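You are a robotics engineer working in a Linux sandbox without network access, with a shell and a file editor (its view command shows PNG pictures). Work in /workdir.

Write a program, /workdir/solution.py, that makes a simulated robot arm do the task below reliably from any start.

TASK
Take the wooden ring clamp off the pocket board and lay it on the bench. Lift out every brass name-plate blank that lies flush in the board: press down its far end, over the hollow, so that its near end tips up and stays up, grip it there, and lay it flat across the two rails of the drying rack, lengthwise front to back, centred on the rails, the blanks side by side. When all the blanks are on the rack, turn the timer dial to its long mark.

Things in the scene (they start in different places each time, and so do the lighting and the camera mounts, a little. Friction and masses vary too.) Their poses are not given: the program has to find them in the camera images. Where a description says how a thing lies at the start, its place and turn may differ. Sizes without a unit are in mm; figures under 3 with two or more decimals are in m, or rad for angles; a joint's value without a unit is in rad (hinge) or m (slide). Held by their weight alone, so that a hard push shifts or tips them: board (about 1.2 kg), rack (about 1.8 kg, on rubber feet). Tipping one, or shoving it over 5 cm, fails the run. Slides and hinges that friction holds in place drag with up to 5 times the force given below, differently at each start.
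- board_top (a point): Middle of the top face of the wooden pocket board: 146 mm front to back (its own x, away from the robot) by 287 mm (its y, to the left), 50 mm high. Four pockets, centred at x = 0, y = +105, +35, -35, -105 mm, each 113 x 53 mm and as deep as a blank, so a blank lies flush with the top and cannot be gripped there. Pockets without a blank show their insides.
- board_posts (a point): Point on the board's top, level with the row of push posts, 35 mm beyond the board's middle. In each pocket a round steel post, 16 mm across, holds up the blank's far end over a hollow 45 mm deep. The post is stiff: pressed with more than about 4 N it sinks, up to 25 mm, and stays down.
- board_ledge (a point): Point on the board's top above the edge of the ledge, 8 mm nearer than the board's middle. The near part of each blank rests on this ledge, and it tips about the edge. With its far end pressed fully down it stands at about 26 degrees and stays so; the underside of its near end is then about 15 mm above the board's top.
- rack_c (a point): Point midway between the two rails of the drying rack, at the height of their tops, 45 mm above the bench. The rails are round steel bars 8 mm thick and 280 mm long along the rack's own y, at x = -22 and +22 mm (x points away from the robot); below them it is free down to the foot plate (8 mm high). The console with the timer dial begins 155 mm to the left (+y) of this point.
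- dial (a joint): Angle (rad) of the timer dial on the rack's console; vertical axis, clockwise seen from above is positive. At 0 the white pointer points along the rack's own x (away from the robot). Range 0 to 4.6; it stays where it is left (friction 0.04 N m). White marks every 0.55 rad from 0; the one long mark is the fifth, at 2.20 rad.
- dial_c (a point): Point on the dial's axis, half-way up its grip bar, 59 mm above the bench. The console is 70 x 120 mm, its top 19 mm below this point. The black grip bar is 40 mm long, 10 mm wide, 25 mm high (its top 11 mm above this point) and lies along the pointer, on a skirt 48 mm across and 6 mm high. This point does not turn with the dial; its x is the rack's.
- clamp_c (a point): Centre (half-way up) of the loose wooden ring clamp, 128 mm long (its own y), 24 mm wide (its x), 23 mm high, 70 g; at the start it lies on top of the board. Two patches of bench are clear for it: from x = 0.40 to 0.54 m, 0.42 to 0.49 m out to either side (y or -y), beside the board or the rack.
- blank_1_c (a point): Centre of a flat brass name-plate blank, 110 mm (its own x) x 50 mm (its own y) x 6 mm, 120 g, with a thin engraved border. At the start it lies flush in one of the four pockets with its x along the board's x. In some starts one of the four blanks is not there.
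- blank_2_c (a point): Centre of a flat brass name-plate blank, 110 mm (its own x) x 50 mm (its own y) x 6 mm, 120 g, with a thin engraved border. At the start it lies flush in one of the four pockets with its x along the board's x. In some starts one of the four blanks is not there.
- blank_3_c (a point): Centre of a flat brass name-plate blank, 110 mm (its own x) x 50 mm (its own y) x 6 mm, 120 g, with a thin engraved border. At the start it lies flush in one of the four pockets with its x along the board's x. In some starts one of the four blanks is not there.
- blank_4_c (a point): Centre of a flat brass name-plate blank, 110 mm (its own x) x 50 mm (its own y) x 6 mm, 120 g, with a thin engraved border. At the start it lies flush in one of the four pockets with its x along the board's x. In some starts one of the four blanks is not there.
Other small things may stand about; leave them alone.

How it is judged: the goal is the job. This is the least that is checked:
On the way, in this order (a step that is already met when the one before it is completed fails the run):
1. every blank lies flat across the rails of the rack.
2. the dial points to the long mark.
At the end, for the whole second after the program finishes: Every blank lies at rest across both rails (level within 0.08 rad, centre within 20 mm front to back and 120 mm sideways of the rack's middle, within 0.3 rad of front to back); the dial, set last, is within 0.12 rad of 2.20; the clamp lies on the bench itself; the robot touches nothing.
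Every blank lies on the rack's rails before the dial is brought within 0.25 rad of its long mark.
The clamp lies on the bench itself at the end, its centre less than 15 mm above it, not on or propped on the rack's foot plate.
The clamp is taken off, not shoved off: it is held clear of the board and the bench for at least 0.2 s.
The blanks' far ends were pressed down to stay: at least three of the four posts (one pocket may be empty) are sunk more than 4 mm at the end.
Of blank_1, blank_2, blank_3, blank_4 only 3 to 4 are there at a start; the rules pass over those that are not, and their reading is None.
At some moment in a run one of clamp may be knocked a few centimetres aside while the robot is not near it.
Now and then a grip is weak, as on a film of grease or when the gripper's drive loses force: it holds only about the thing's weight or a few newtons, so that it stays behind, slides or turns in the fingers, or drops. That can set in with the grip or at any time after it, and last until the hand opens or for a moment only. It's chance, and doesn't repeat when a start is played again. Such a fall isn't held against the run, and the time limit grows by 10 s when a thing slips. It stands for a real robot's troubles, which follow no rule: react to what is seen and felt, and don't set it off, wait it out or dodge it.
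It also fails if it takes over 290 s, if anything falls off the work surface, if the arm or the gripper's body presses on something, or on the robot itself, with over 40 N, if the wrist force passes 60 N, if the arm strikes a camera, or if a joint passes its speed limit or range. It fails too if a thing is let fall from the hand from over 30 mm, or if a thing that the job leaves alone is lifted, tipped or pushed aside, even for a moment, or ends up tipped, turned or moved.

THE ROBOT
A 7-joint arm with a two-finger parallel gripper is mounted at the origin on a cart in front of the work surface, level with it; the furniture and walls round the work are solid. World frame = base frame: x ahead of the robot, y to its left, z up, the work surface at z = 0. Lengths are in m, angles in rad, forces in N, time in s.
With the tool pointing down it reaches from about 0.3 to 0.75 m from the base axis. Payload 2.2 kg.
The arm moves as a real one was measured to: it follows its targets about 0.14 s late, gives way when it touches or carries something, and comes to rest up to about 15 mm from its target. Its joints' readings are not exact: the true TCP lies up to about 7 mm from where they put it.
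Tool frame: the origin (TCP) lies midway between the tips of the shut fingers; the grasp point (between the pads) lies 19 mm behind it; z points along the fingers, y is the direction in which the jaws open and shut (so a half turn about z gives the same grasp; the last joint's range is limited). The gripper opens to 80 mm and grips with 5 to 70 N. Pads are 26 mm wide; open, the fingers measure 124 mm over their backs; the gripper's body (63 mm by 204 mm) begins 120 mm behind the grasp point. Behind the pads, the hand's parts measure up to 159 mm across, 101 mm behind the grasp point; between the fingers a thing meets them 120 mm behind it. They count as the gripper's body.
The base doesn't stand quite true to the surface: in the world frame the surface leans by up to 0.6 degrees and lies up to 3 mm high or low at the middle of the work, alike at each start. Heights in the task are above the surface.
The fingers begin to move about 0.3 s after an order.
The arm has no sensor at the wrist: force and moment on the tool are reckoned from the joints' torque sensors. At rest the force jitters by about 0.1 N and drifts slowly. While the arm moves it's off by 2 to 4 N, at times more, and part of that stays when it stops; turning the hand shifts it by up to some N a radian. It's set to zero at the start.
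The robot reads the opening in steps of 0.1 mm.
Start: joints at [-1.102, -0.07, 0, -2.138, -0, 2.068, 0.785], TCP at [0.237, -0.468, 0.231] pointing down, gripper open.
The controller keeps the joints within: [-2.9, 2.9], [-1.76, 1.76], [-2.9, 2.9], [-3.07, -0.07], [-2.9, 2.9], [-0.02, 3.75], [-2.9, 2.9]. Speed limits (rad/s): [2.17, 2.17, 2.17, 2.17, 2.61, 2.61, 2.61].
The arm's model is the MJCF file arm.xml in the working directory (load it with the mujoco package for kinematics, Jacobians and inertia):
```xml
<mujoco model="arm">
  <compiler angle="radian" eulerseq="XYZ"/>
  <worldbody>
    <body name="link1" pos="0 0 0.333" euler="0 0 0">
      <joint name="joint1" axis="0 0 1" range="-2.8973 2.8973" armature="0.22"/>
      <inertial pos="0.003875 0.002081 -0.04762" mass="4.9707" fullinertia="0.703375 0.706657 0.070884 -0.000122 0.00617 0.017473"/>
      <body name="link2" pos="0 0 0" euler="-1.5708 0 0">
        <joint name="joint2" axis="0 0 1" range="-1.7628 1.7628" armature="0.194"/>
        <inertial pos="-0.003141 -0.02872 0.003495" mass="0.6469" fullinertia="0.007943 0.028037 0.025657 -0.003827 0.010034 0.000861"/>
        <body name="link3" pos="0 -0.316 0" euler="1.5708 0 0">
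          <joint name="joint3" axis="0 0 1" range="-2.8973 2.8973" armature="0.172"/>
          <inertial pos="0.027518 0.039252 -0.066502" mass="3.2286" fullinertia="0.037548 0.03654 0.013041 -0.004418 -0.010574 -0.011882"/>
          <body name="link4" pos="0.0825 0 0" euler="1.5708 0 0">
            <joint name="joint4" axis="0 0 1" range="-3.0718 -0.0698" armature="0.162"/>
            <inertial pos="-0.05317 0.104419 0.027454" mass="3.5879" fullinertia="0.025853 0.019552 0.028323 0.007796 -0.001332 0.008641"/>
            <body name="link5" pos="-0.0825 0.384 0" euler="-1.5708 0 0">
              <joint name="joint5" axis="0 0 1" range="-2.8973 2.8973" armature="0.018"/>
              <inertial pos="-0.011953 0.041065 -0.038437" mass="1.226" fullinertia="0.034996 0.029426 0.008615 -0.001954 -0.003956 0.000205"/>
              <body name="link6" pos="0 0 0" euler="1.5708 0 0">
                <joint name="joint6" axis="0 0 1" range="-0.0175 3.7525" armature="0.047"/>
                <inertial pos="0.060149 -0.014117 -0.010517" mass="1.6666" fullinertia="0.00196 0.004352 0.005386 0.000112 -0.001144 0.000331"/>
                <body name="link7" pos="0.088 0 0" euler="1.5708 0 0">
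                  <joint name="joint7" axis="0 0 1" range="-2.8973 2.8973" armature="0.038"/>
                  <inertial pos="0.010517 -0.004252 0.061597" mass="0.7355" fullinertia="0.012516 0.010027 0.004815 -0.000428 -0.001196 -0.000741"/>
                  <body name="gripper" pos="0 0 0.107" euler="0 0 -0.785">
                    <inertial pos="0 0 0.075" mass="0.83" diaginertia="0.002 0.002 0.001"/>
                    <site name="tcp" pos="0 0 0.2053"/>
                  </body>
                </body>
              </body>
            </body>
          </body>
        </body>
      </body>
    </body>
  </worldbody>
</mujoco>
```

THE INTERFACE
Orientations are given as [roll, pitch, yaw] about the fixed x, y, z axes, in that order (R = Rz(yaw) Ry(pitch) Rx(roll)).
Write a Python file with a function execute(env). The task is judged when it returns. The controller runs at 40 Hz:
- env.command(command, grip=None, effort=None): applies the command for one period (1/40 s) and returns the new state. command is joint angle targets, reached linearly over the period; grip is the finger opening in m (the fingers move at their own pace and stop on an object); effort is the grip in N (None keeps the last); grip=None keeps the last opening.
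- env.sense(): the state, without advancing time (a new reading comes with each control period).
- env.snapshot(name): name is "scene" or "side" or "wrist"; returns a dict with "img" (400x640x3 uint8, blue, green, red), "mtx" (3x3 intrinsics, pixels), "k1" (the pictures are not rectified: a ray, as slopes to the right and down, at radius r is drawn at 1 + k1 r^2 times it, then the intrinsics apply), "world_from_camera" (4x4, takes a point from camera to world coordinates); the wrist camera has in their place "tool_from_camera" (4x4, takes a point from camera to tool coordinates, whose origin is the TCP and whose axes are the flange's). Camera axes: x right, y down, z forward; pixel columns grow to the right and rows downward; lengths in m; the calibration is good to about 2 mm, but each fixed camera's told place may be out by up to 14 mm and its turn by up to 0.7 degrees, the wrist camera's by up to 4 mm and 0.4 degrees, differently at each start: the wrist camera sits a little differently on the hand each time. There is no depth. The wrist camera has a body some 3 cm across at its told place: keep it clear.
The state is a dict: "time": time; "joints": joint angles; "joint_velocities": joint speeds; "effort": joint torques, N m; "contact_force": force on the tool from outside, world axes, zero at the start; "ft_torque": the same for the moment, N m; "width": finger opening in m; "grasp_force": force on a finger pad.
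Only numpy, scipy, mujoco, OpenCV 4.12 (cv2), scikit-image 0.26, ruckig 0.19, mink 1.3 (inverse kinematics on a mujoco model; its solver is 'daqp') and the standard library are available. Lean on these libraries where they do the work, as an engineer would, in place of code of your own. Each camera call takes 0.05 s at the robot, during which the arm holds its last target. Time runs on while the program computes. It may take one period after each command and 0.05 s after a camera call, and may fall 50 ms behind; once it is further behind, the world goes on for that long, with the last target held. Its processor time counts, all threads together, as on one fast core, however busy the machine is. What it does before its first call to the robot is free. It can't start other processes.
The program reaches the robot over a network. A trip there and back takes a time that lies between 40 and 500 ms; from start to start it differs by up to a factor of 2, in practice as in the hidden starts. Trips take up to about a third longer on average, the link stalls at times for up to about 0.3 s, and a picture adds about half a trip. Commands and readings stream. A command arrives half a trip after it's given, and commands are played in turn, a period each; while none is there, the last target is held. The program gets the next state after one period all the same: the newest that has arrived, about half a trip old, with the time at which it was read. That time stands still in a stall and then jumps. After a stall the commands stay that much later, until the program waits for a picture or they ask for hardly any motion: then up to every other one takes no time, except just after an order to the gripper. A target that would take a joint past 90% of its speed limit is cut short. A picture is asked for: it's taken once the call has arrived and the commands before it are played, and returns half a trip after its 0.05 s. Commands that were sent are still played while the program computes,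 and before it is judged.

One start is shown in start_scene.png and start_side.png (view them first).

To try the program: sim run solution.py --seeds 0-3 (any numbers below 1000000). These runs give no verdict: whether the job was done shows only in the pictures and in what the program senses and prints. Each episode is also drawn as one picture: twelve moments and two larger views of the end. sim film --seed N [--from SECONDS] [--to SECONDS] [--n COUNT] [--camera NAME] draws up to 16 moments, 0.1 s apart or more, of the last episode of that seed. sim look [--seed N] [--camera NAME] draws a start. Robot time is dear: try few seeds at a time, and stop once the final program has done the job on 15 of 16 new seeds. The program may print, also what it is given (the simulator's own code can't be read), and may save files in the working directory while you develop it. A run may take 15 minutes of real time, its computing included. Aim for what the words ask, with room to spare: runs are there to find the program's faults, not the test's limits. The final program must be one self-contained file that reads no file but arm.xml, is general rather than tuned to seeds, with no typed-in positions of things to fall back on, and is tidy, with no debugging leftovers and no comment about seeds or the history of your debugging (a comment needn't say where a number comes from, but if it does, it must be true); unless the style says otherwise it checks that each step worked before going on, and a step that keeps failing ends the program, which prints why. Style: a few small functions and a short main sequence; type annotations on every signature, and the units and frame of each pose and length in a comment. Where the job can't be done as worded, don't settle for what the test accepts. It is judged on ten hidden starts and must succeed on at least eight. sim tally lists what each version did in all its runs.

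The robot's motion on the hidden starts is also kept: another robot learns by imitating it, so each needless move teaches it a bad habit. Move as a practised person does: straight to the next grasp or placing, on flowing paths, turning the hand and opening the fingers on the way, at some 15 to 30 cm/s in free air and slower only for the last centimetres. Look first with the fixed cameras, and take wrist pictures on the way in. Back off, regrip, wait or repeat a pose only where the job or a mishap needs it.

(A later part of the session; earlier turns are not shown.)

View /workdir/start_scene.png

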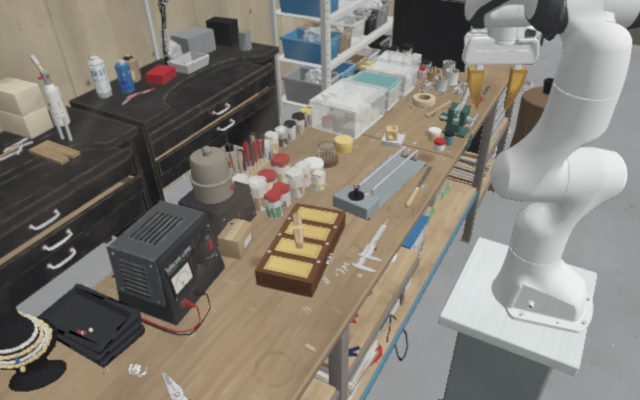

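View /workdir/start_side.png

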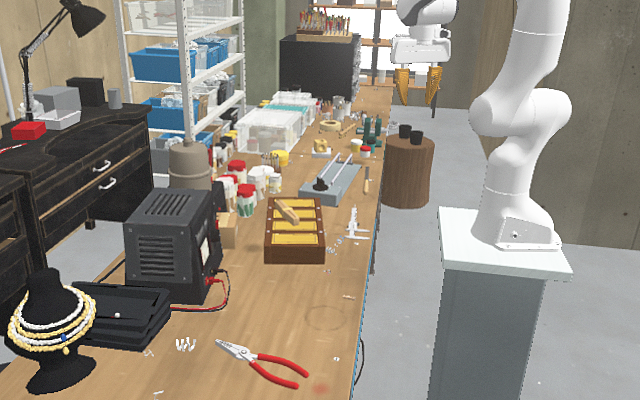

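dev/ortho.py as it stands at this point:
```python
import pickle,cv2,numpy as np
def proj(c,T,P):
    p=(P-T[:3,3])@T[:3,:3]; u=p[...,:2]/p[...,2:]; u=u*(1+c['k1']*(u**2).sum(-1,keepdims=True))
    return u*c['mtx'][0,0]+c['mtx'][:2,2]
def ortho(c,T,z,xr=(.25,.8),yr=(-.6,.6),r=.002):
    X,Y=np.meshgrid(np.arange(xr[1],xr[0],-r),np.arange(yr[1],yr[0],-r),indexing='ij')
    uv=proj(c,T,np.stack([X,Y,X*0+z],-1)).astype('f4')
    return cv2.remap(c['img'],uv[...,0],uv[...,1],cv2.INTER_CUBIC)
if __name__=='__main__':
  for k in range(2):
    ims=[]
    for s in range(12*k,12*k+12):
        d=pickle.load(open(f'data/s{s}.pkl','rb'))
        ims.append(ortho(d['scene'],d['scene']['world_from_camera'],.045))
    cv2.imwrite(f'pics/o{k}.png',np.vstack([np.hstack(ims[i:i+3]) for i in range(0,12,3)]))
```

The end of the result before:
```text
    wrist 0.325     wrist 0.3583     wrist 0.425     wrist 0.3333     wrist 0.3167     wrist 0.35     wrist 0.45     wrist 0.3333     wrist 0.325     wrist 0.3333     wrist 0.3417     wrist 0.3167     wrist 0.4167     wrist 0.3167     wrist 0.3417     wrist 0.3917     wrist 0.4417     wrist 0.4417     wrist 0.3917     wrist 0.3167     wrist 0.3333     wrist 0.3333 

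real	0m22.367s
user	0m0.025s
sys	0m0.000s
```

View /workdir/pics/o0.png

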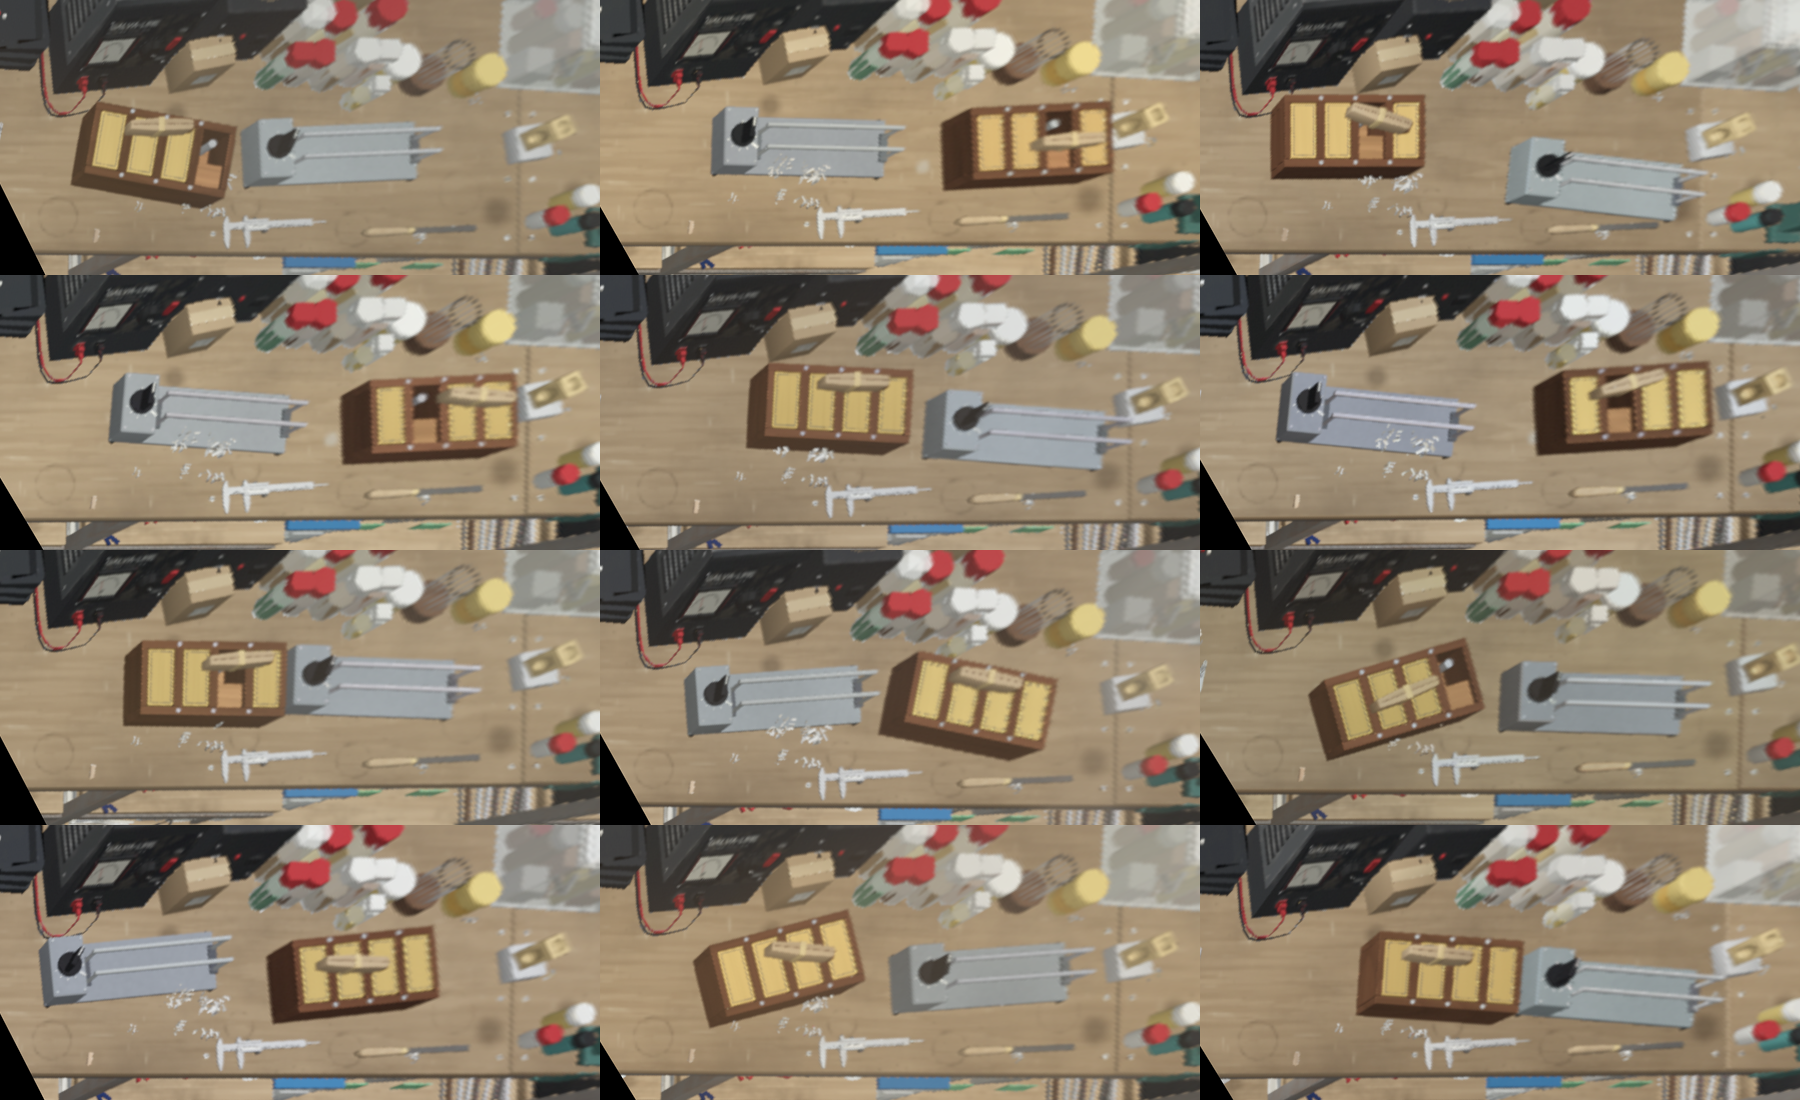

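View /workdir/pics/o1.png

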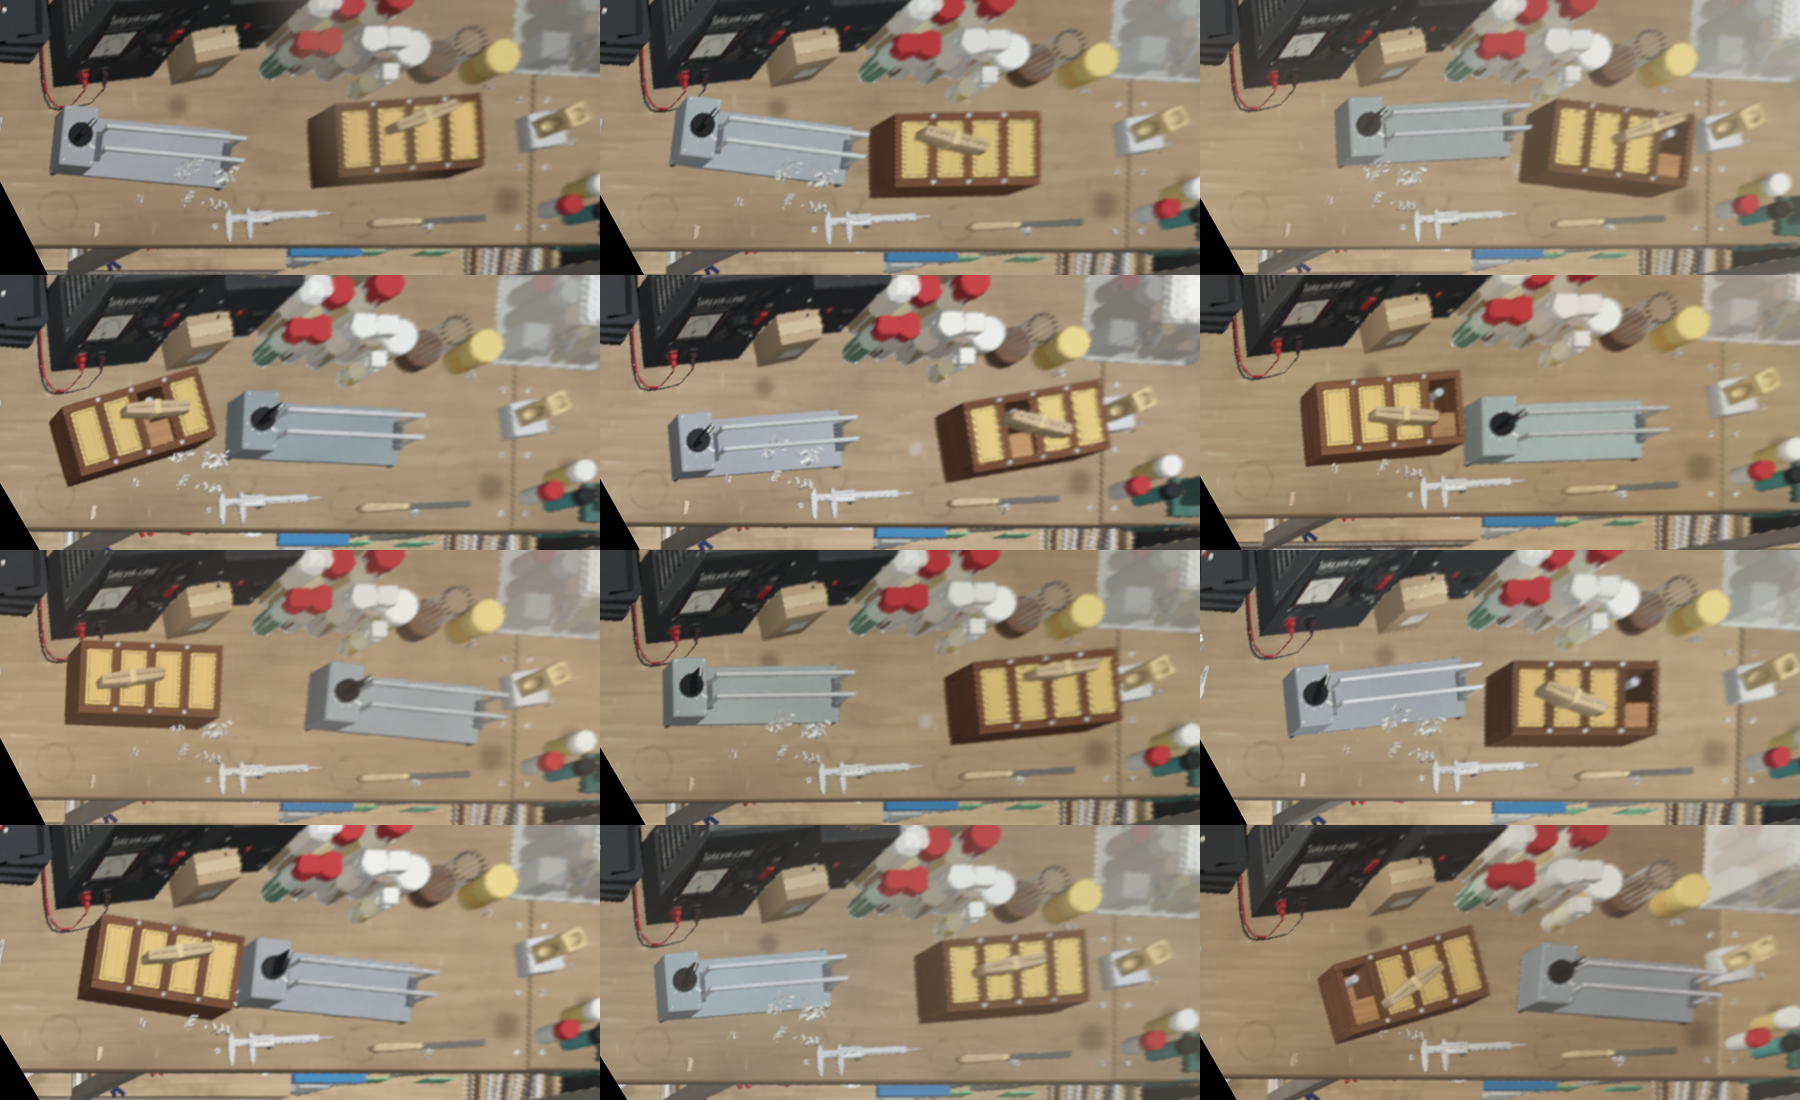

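```bash
cd /workdir; cat > dev/explore.py <<'E'
import pickle, numpy as np, mujoco, mink, time
from scipy.spatial.transform import Rotation as Rot
M=mujoco.MjModel.from_xml_path('arm.xml'); C=mink.Configuration(M); D=mujoco.MjData(M)
task=mink.FrameTask('tcp','site',1,1); post=mink.PostureTask(M,[0,0,.05,0,0,0,0]); post.set_target(np.zeros(7))
def fk(q):
    D.qpos[:]=q; mujoco.mj_kinematics(M,D); T=np.eye(4); T[:3,:3]=D.site_xmat[0].reshape(3,3); T[:3,3]=D.site_xpos[0]; return T
def ik(p):
    T=np.eye(4); T[:3,:3]=Rot.from_euler('xyz',[np.pi,p[4],p[3]]).as_matrix(); T[:3,3]=p[:3]
    task.set_target(mink.SE3.from_matrix(T))
    for _ in range(2): C.integrate_inplace(mink.solve_ik(C,[task,post],1,'daqp',1e-6),1)
    return C.q
def execute(env):
    s=env.sense(); C.update(s['joints']); cur=np.r_[fk(s['joints'])[:3,3],-1.102,0]
    log=[];pics=[]
    def go(p,T,grip=None,hold=30):
        nonlocal cur
        p=np.array(p,float); n=int(T*40)
        for i in range(1,n+1+hold):
            u=min(i/n,1); u=u**3*(10-15*u+6*u*u); q=ik(cur+(p-cur)*u); s=env.command(q,grip); log.append((q,s))
        cur=p
        c=env.snapshot('wrist'); s=env.sense(); c['tool']=fk(s['joints']); c['s']=s; pics.append(c)
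        print(p,np.round(1e3*(c['tool'][:3,3]-p[:3]),1),np.round(1e3*(s['joints']-q),1),s['contact_force'].round(1),s['width'])
    go([.45,-.42,.2,0,0],1.5)
    go([.48,-.07,.2,0,0],2)
    go([.50,.07,.12,0,0],1.2)
    go([.48,.29,.2,0,0],1.5)
    go([.52,.29,.14,1.57,0],1.7)
    go([.52,.29,.11,0,0],1.7,0.)
    go([.45,.45,.15,0,0],1.5,0.05)
    pickle.dump((log,pics),open('data/ex0.pkl','wb'))
E
sim run dev/explore.py --seeds 0; python - <<'E'
import pickle,cv2,numpy as np
l,p=pickle.load(open('data/ex0.pkl','rb'))
im=[c['img'] for c in p]; im+= [im[0]*0]*2
cv2.imwrite('pics/a.png',np.vstack([np.hstack(im[i:i+3]) for i in (0,3,6)]))
E
python -c "import matplotlib; print('mpl')"
```

View /workdir/pics/a.png

```text
seed 0: ran (18.57 s)
  peaks (forces smoothed over 0.04 s; joint_speed as a share of its limit): {'wrist_N': 1.11, 'joint_speed': 0.66}
  printed:
    [ 0.45 -0.42  0.2   0.    0.  ] [-0.6  4.2 -3. ] [ -2.9 -12.6   7.  -27.    0.   20.8  17. ] [-5.7 -0.7 -2.2] 0.08046
    [ 0.48 -0.07  0.2   0.    0.  ] [ 4.7 -1.7 -4.9] [-10.9  34.9   9.4  29.2   0.  -12.1 -17.1] [-7.6 -2.6 -1. ] 0.08046
    [0.5  0.07 0.12 0.   0.  ] [-4.8 -1.6 -2.5] [ -9.1  -4.1   7.2 -11.1  -0.    0.2 -16.4] [-7.6 -0.8 -0.8] 0.08046
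    [0.48 0.29 0.2  0.   0.  ] [-1.4 -2.8 -3. ] [ -9.3 -10.8   6.3 -23.8   0.   20.7 -18. ] [-7.6 -3.2 -0.3] 0.08046
    [0.52 0.29 0.14 1.57 0.  ] [-6.4 -1.1 -1.6] [ 13.  -10.2  -8.8 -17.6   0.    1.3  17.2] [ -5.  -10.7  -0.7] 0.08046
    [0.52 0.29 0.11 0.   0.  ] [-1.3  0.6  0.5] [ 11.5   2.3  -9.    6.8   0.  -11.9 -15. ] [-7.5 -1.9 -0.2] 0.000432
    [0.45 0.45 0.15 0.   0.  ] [-0.8 -3.5 -2.3] [ -7.  -11.8   4.  -25.6   0.   20.8 -18.6] [-6.1 -1.8 -1.3] 0.050004
seed 0 drawn, picture: /workdir/pics/film_25_0.png
1 run
Traceback (most recent call last):
  File "<string>", line 1, in <module>
    import matplotlib; print('mpl')
    ^^^^^^^^^^^^^^^^^
ModuleNotFoundError: No module named 'matplotlib'
```

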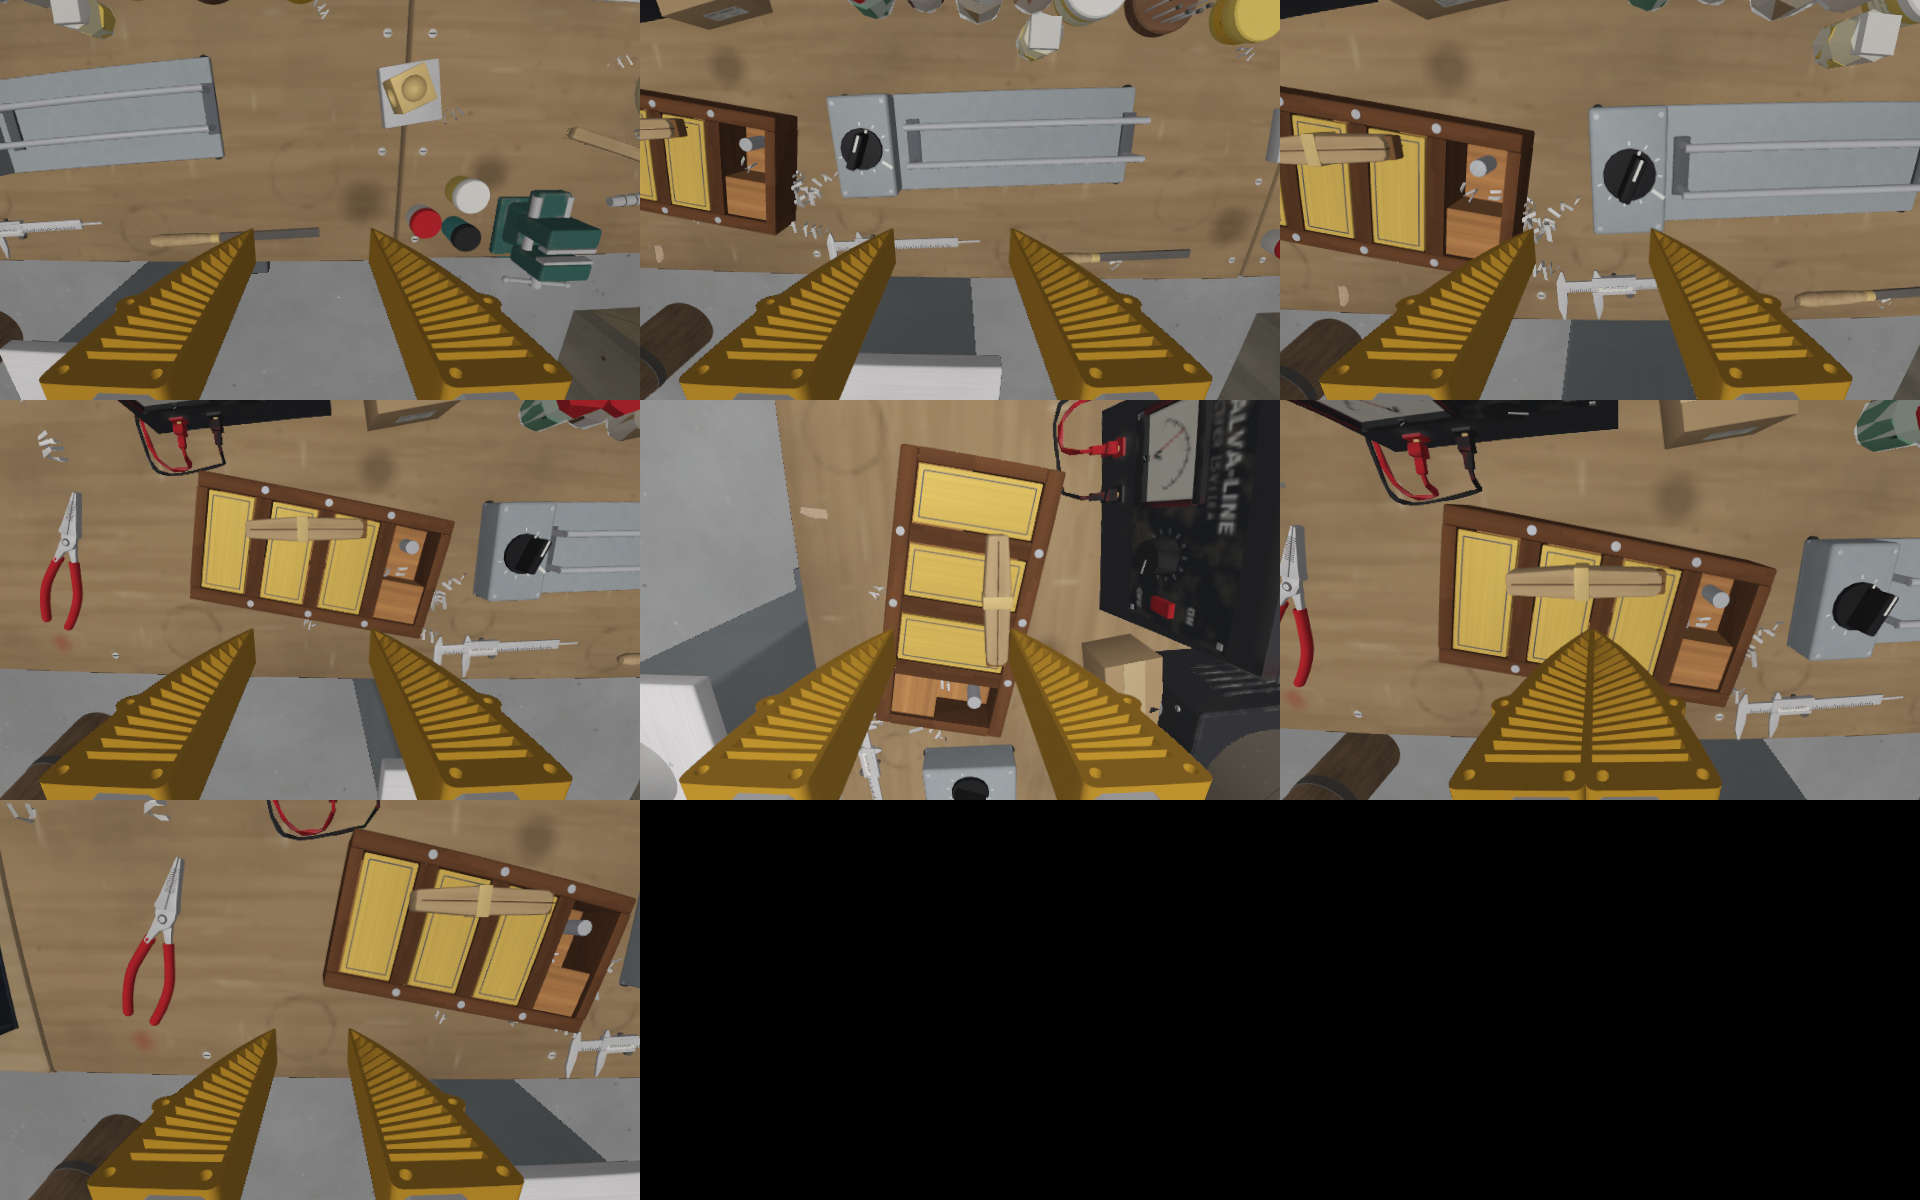

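```bash
cd /workdir; cat > dev/plot.py <<'E'
import cv2,numpy as np
def plot(rows,fn,W=1600,H=170):
    out=[]
    for name,t,ys in rows:
        im=np.full((H,W,3),255,'u1'); ys=[np.asarray(y,float) for y in ys]; lo=min(y.min() for y in ys); hi=max(y.max() for y in ys)+1e-9
        t=np.asarray(t);X=lambda t:(t-t0)/(t1-t0)*(W-1); t0,t1=t[0],t[-1]
        for k in np.arange(np.ceil(t0),t1): cv2.line(im,(int(X(k)),0),(int(X(k)),H),(225,)*3); cv2.putText(im,'%d'%k,(int(X(k)),H-3),0,.35,(0,0,0))
        y0=int((hi)/(hi-lo)*(H-1)); cv2.line(im,(0,y0),(W,y0),(150,)*3)
        for y,c in zip(ys,[(0,0,255),(0,150,0),(255,0,0),(0,0,0),(200,0,200)]):
            cv2.polylines(im,[np.c_[X(t),(hi-y)/(hi-lo)*(H-1)].astype('i4')],False,c,1,cv2.LINE_AA)
        cv2.putText(im,f'{name} [{lo:.4g},{hi:.4g}]',(5,14),0,.5,(0,0,0)); im[-1]=0; out.append(im)
    cv2.imwrite(fn,np.vstack(out))
E
cat > dev/ident.py <<'E'
import sys; sys.path.insert(0,'dev')
import pickle,numpy as np,mujoco,cv2
from plot import plot
from ortho import *
l,p=pickle.load(open('data/ex0.pkl','rb'))
qd=np.array([a for a,s in l]);q=np.array([s['joints'] for a,s in l]);t=np.array([s['time'] for a,s in l]);v=np.array([s['joint_velocities'] for a,s in l]);F=np.array([s['contact_force'] for a,s in l])
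print(np.unique(np.diff(t).round(3),return_counts=True))
plot([(f'j{j+1}',t,[np.roll(qd[:,j],3)-q[:,j],v[:,j]*.1]) for j in range(7)]+[('F',t,F.T)],'pics/a.png')
cv2.imwrite('pics/b.png',np.vstack([ortho(p[2],p[2]['tool']@p[2]['tool_from_camera'],.041,(.42,.6),(-.28,.14),.0003),ortho(p[3],p[3]['tool']@p[3]['tool_from_camera'],.05,(.39,.63),(.08,.4999),.0003)[:,:1400]]))
d=pickle.load(open('data/s0.pkl','rb'))
cv2.imwrite('pics/c.png',np.hstack([cv2.resize(d[n]['img'][100:400,50:350],None,fx=3,fy=3) for n in('scene','side')]))
E
sed -i 's/(-.28,.14),.0003)/(-.28,.14),.0003)[:,:1400]/' dev/ident.py; python dev/ident.py
```

View /workdir/pics/a.png

View /workdir/pics/b.png

View /workdir/pics/c.png

```text
(array([0.   , 0.008, 0.025, 0.075, 0.092, 0.15 , 0.158]), array([  4,   1, 640,   1,   1,   1,   5]))
```

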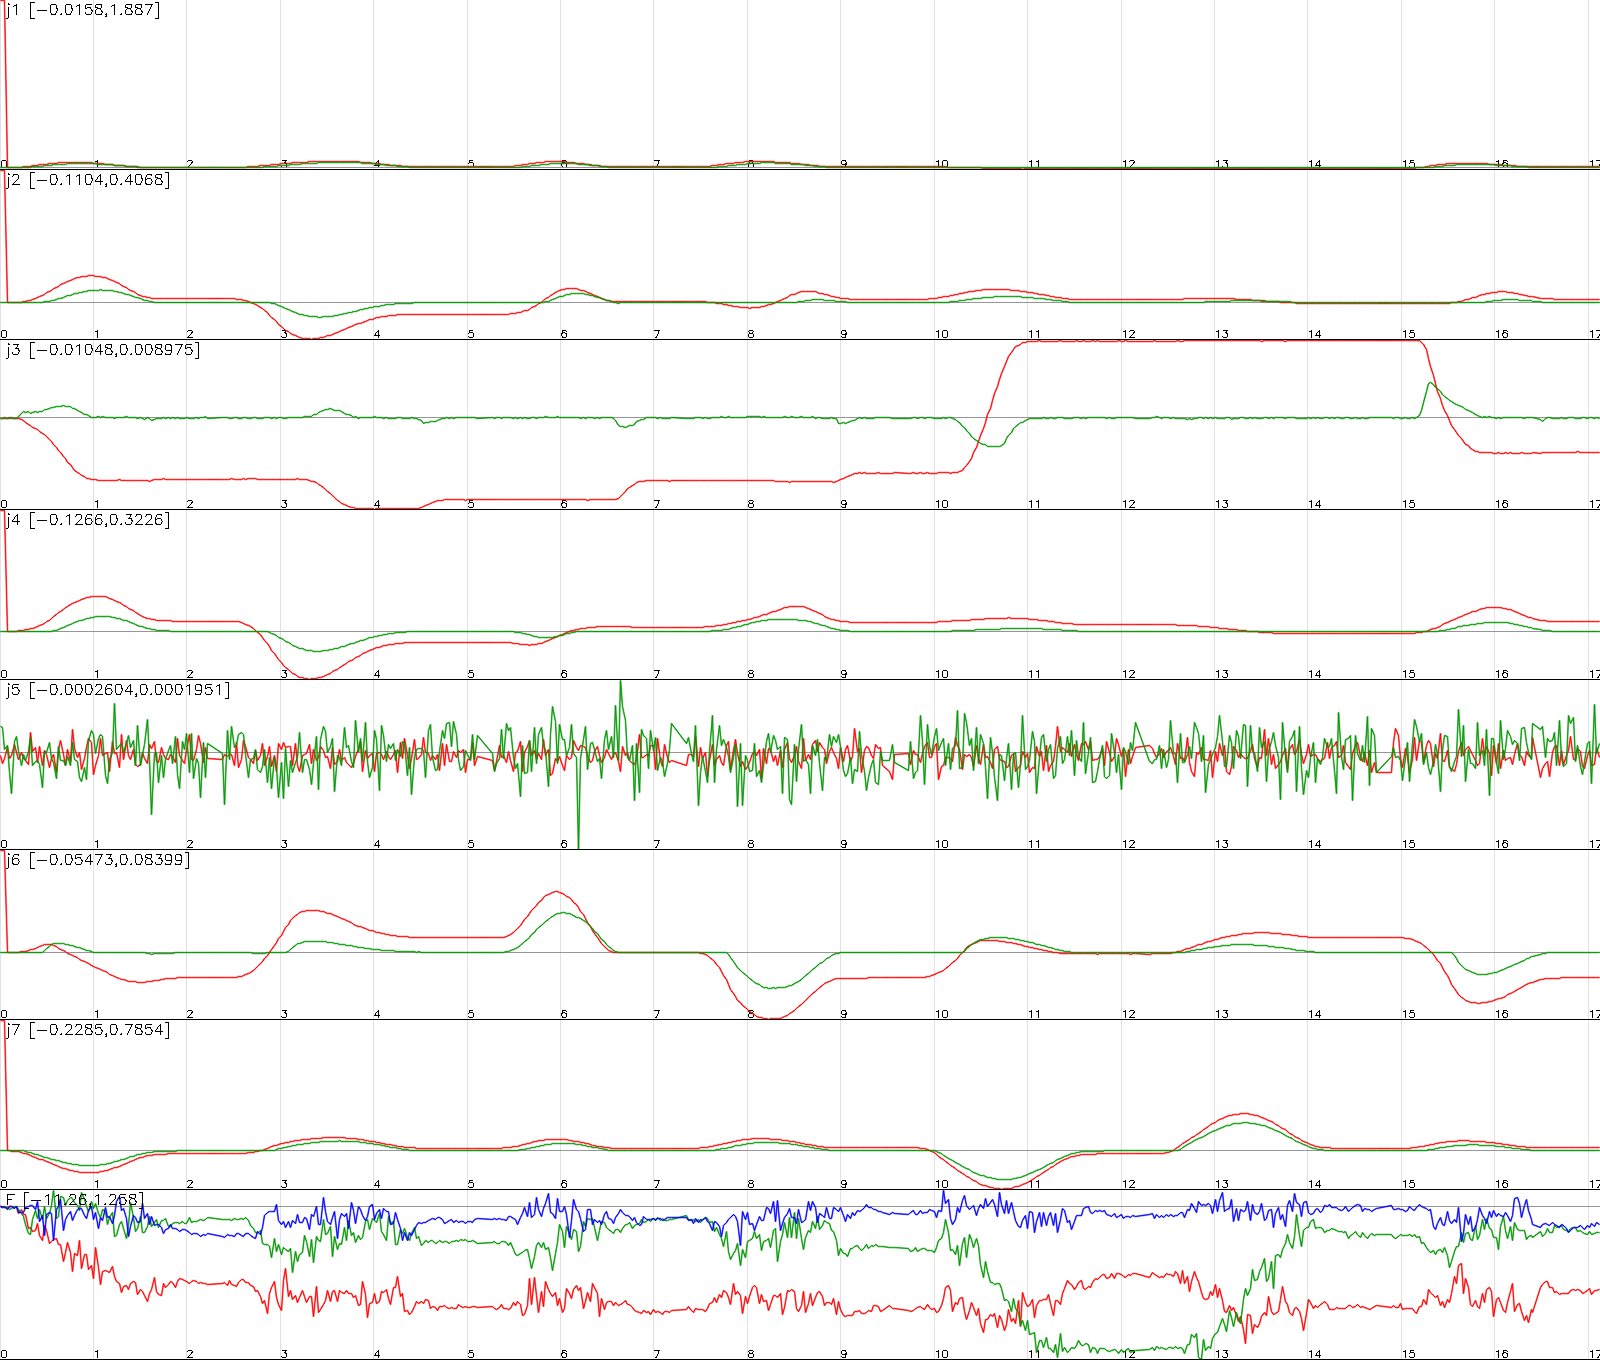

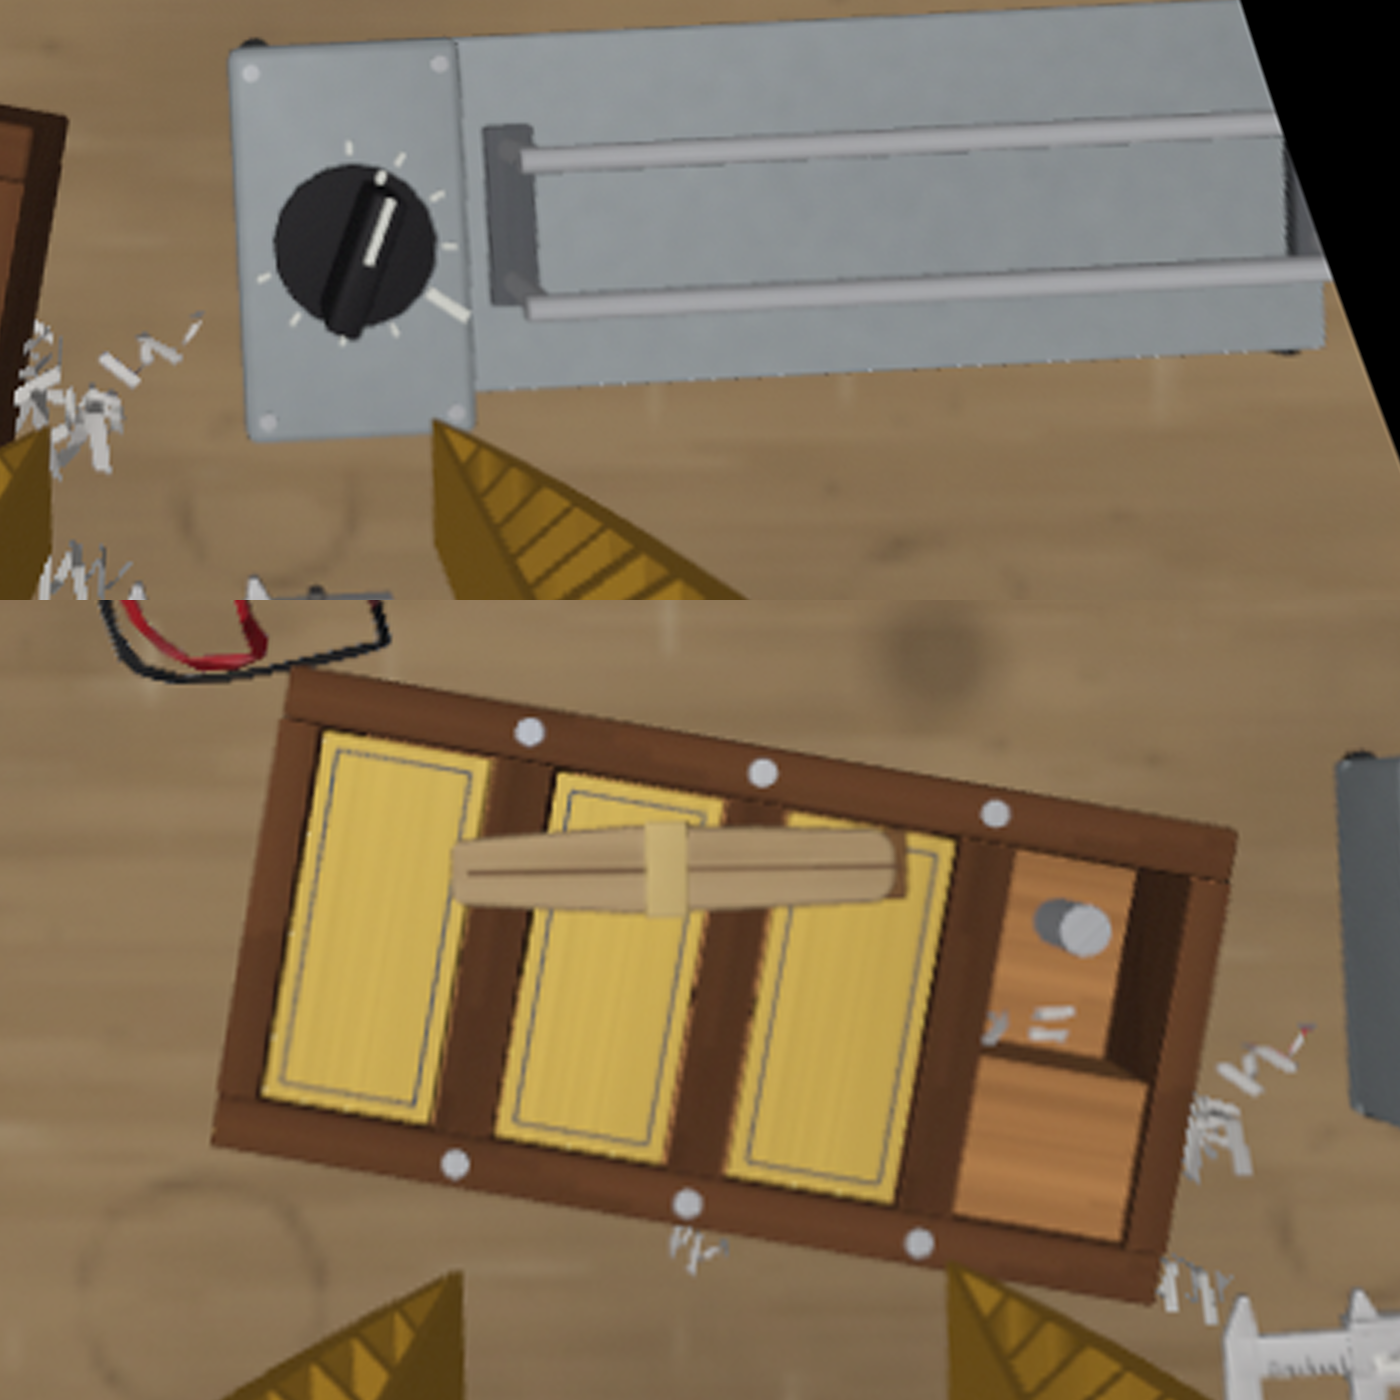

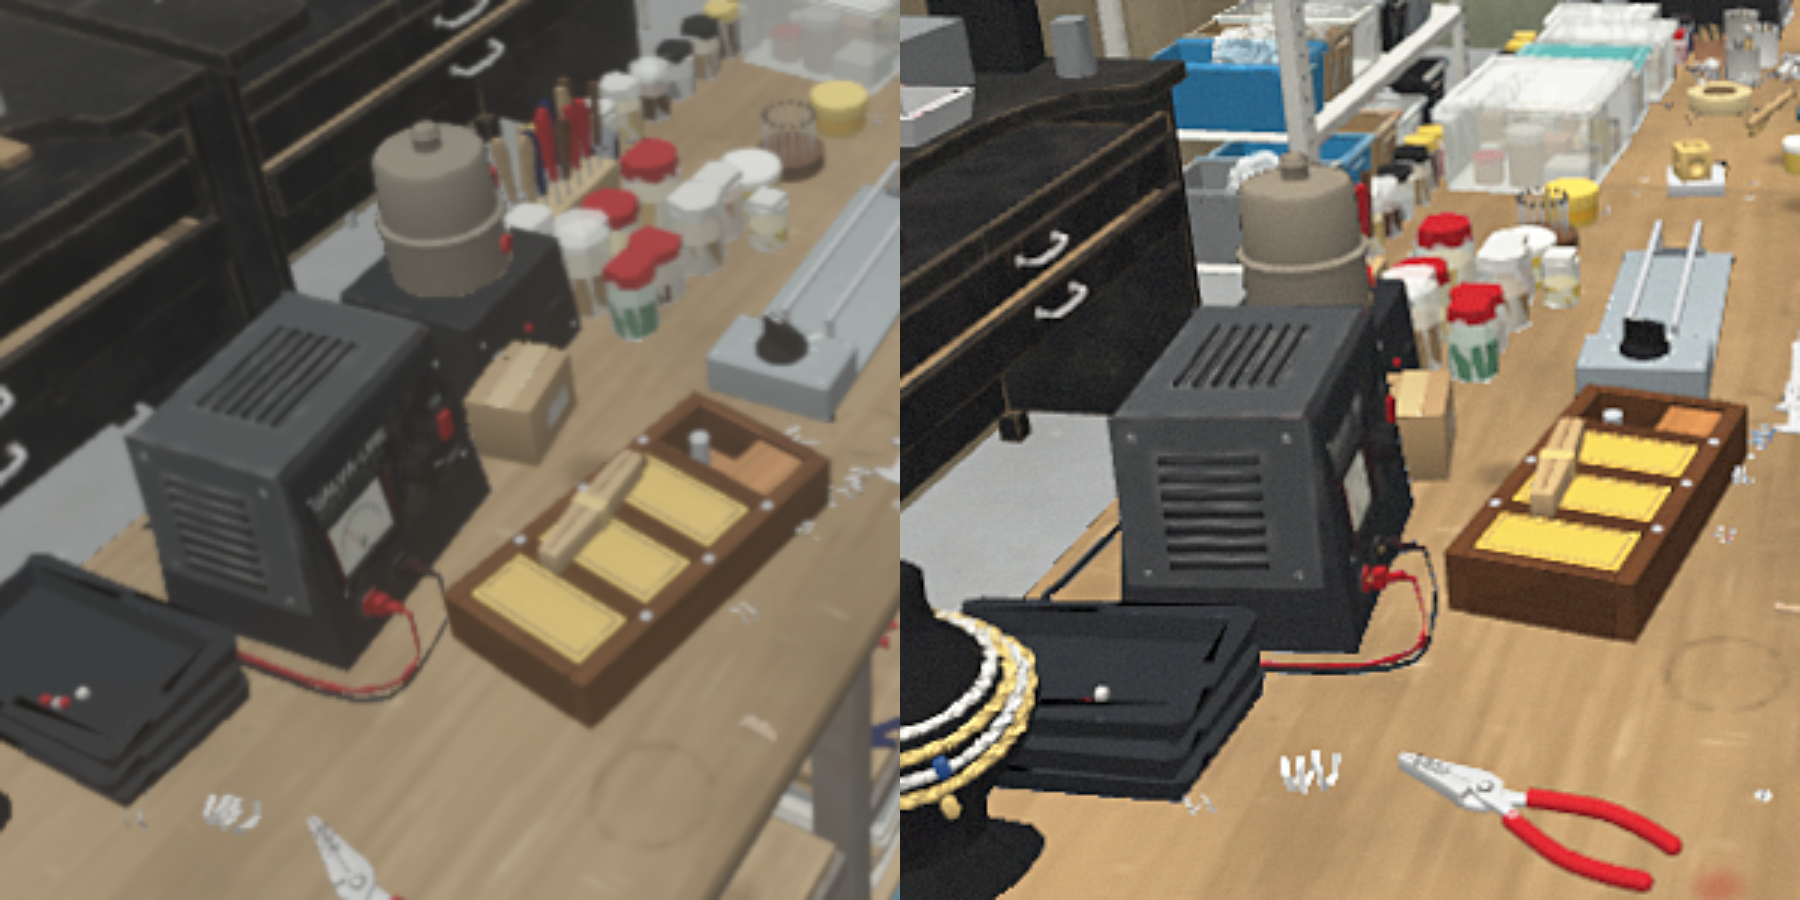

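```bash
cd /workdir; cat > dev/ident2.py <<'E'
import sys; sys.path.insert(0,'dev')
import pickle,numpy as np,mujoco,cv2
from plot import plot
from scipy.optimize import least_squares
from scipy.ndimage import gaussian_filter1d as g
np.set_printoptions(precision=3,suppress=True,linewidth=150)
d=pickle.load(open('data/s0.pkl','rb'))
def tri(*uv):
    A=0;b=0
    for n,u in zip(('scene','side'),uv):
        c=d[n];T=c['world_from_camera'];r=T[:3,:3]@np.linalg.solve(c['mtx'],np.r_[np.array(u)/3+[50,100],1]);r/=np.linalg.norm(r);P=np.eye(3)-np.outer(r,r);A=A+P;b=b+P@T[:3,3]
    return np.linalg.solve(A,b)
print(tri((275,480),(405,418)),tri((428,325),(468,308)),tri((348,668),(458,652)),tri((425,125),(393,155)))
l,p=pickle.load(open('data/ex0.pkl','rb'))
qd=np.array([a for a,s in l]);q=np.array([s['joints'] for a,s in l]);t=np.array([s['time'] for a,s in l]);v=np.array([s['joint_velocities'] for a,s in l])
M=mujoco.MjModel.from_xml_path('arm.xml');D=mujoco.MjData(M)
a=g(v,1,axis=0,order=1)*40
Js=[];dyn=[];Jt=[]
M.opt.gravity[:]=0
for i in range(len(q)):
    D.qpos[:]=q[i];D.qvel[:]=v[i];D.qacc[:]=a[i];mujoco.mj_inverse(M,D);dyn.append(D.qfrc_inverse.copy());J=np.zeros((6,7));mujoco.mj_jacBody(M,D,J[:3],J[3:],8);Js.append(J)
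Js=np.array(Js);dyn=np.array(dyn)
Kq=np.array([40,30,50,25,35,25,10.]);Kd=np.array([4,6,5,5,3,2,1.])
def tau(x):
    n=np.arange(len(q)); e=np.stack([np.interp(n-x[0],n,qd[:,j]) for j in range(7)],1)-q
    K=np.diag(Kq)+np.einsum('nij,i,nik->njk',Js,np.repeat(x[1:3],3),Js);B=np.diag(Kd*x[5])+np.einsum('nij,i,nik->njk',Js,np.repeat(x[3:5],3),Js)
    return np.einsum('njk,nk->nj',K,e)-np.einsum('njk,nk->nj',B,v)-dyn
r=least_squares(lambda x:((tau(x)-x[6:]*np.sign(v))*(abs(v)>.02)).ravel(),np.r_[2,400,15,37,2,1,np.ones(7)*.5],loss='soft_l1',f_scale=.1)
print(r.x,r.fun.std()); T=tau(r.x)
plot([(f'j{j+1}',t,[T[:,j].clip(-2,2),v[:,j]]) for j in range(7)],'pics/a.png')
E
python dev/ident2.py
```

View /workdir/pics/a.png

```text
[0.691 0.441 0.148] [0.71  0.249 0.144] [ 0.669  0.448 -0.037] [0.825 0.089 0.214]
[  1.699 243.433   0.438  28.683   0.177   1.42    1.078   0.042   0.296   0.813   0.5     0.291   0.181] 0.21121731926602355
```

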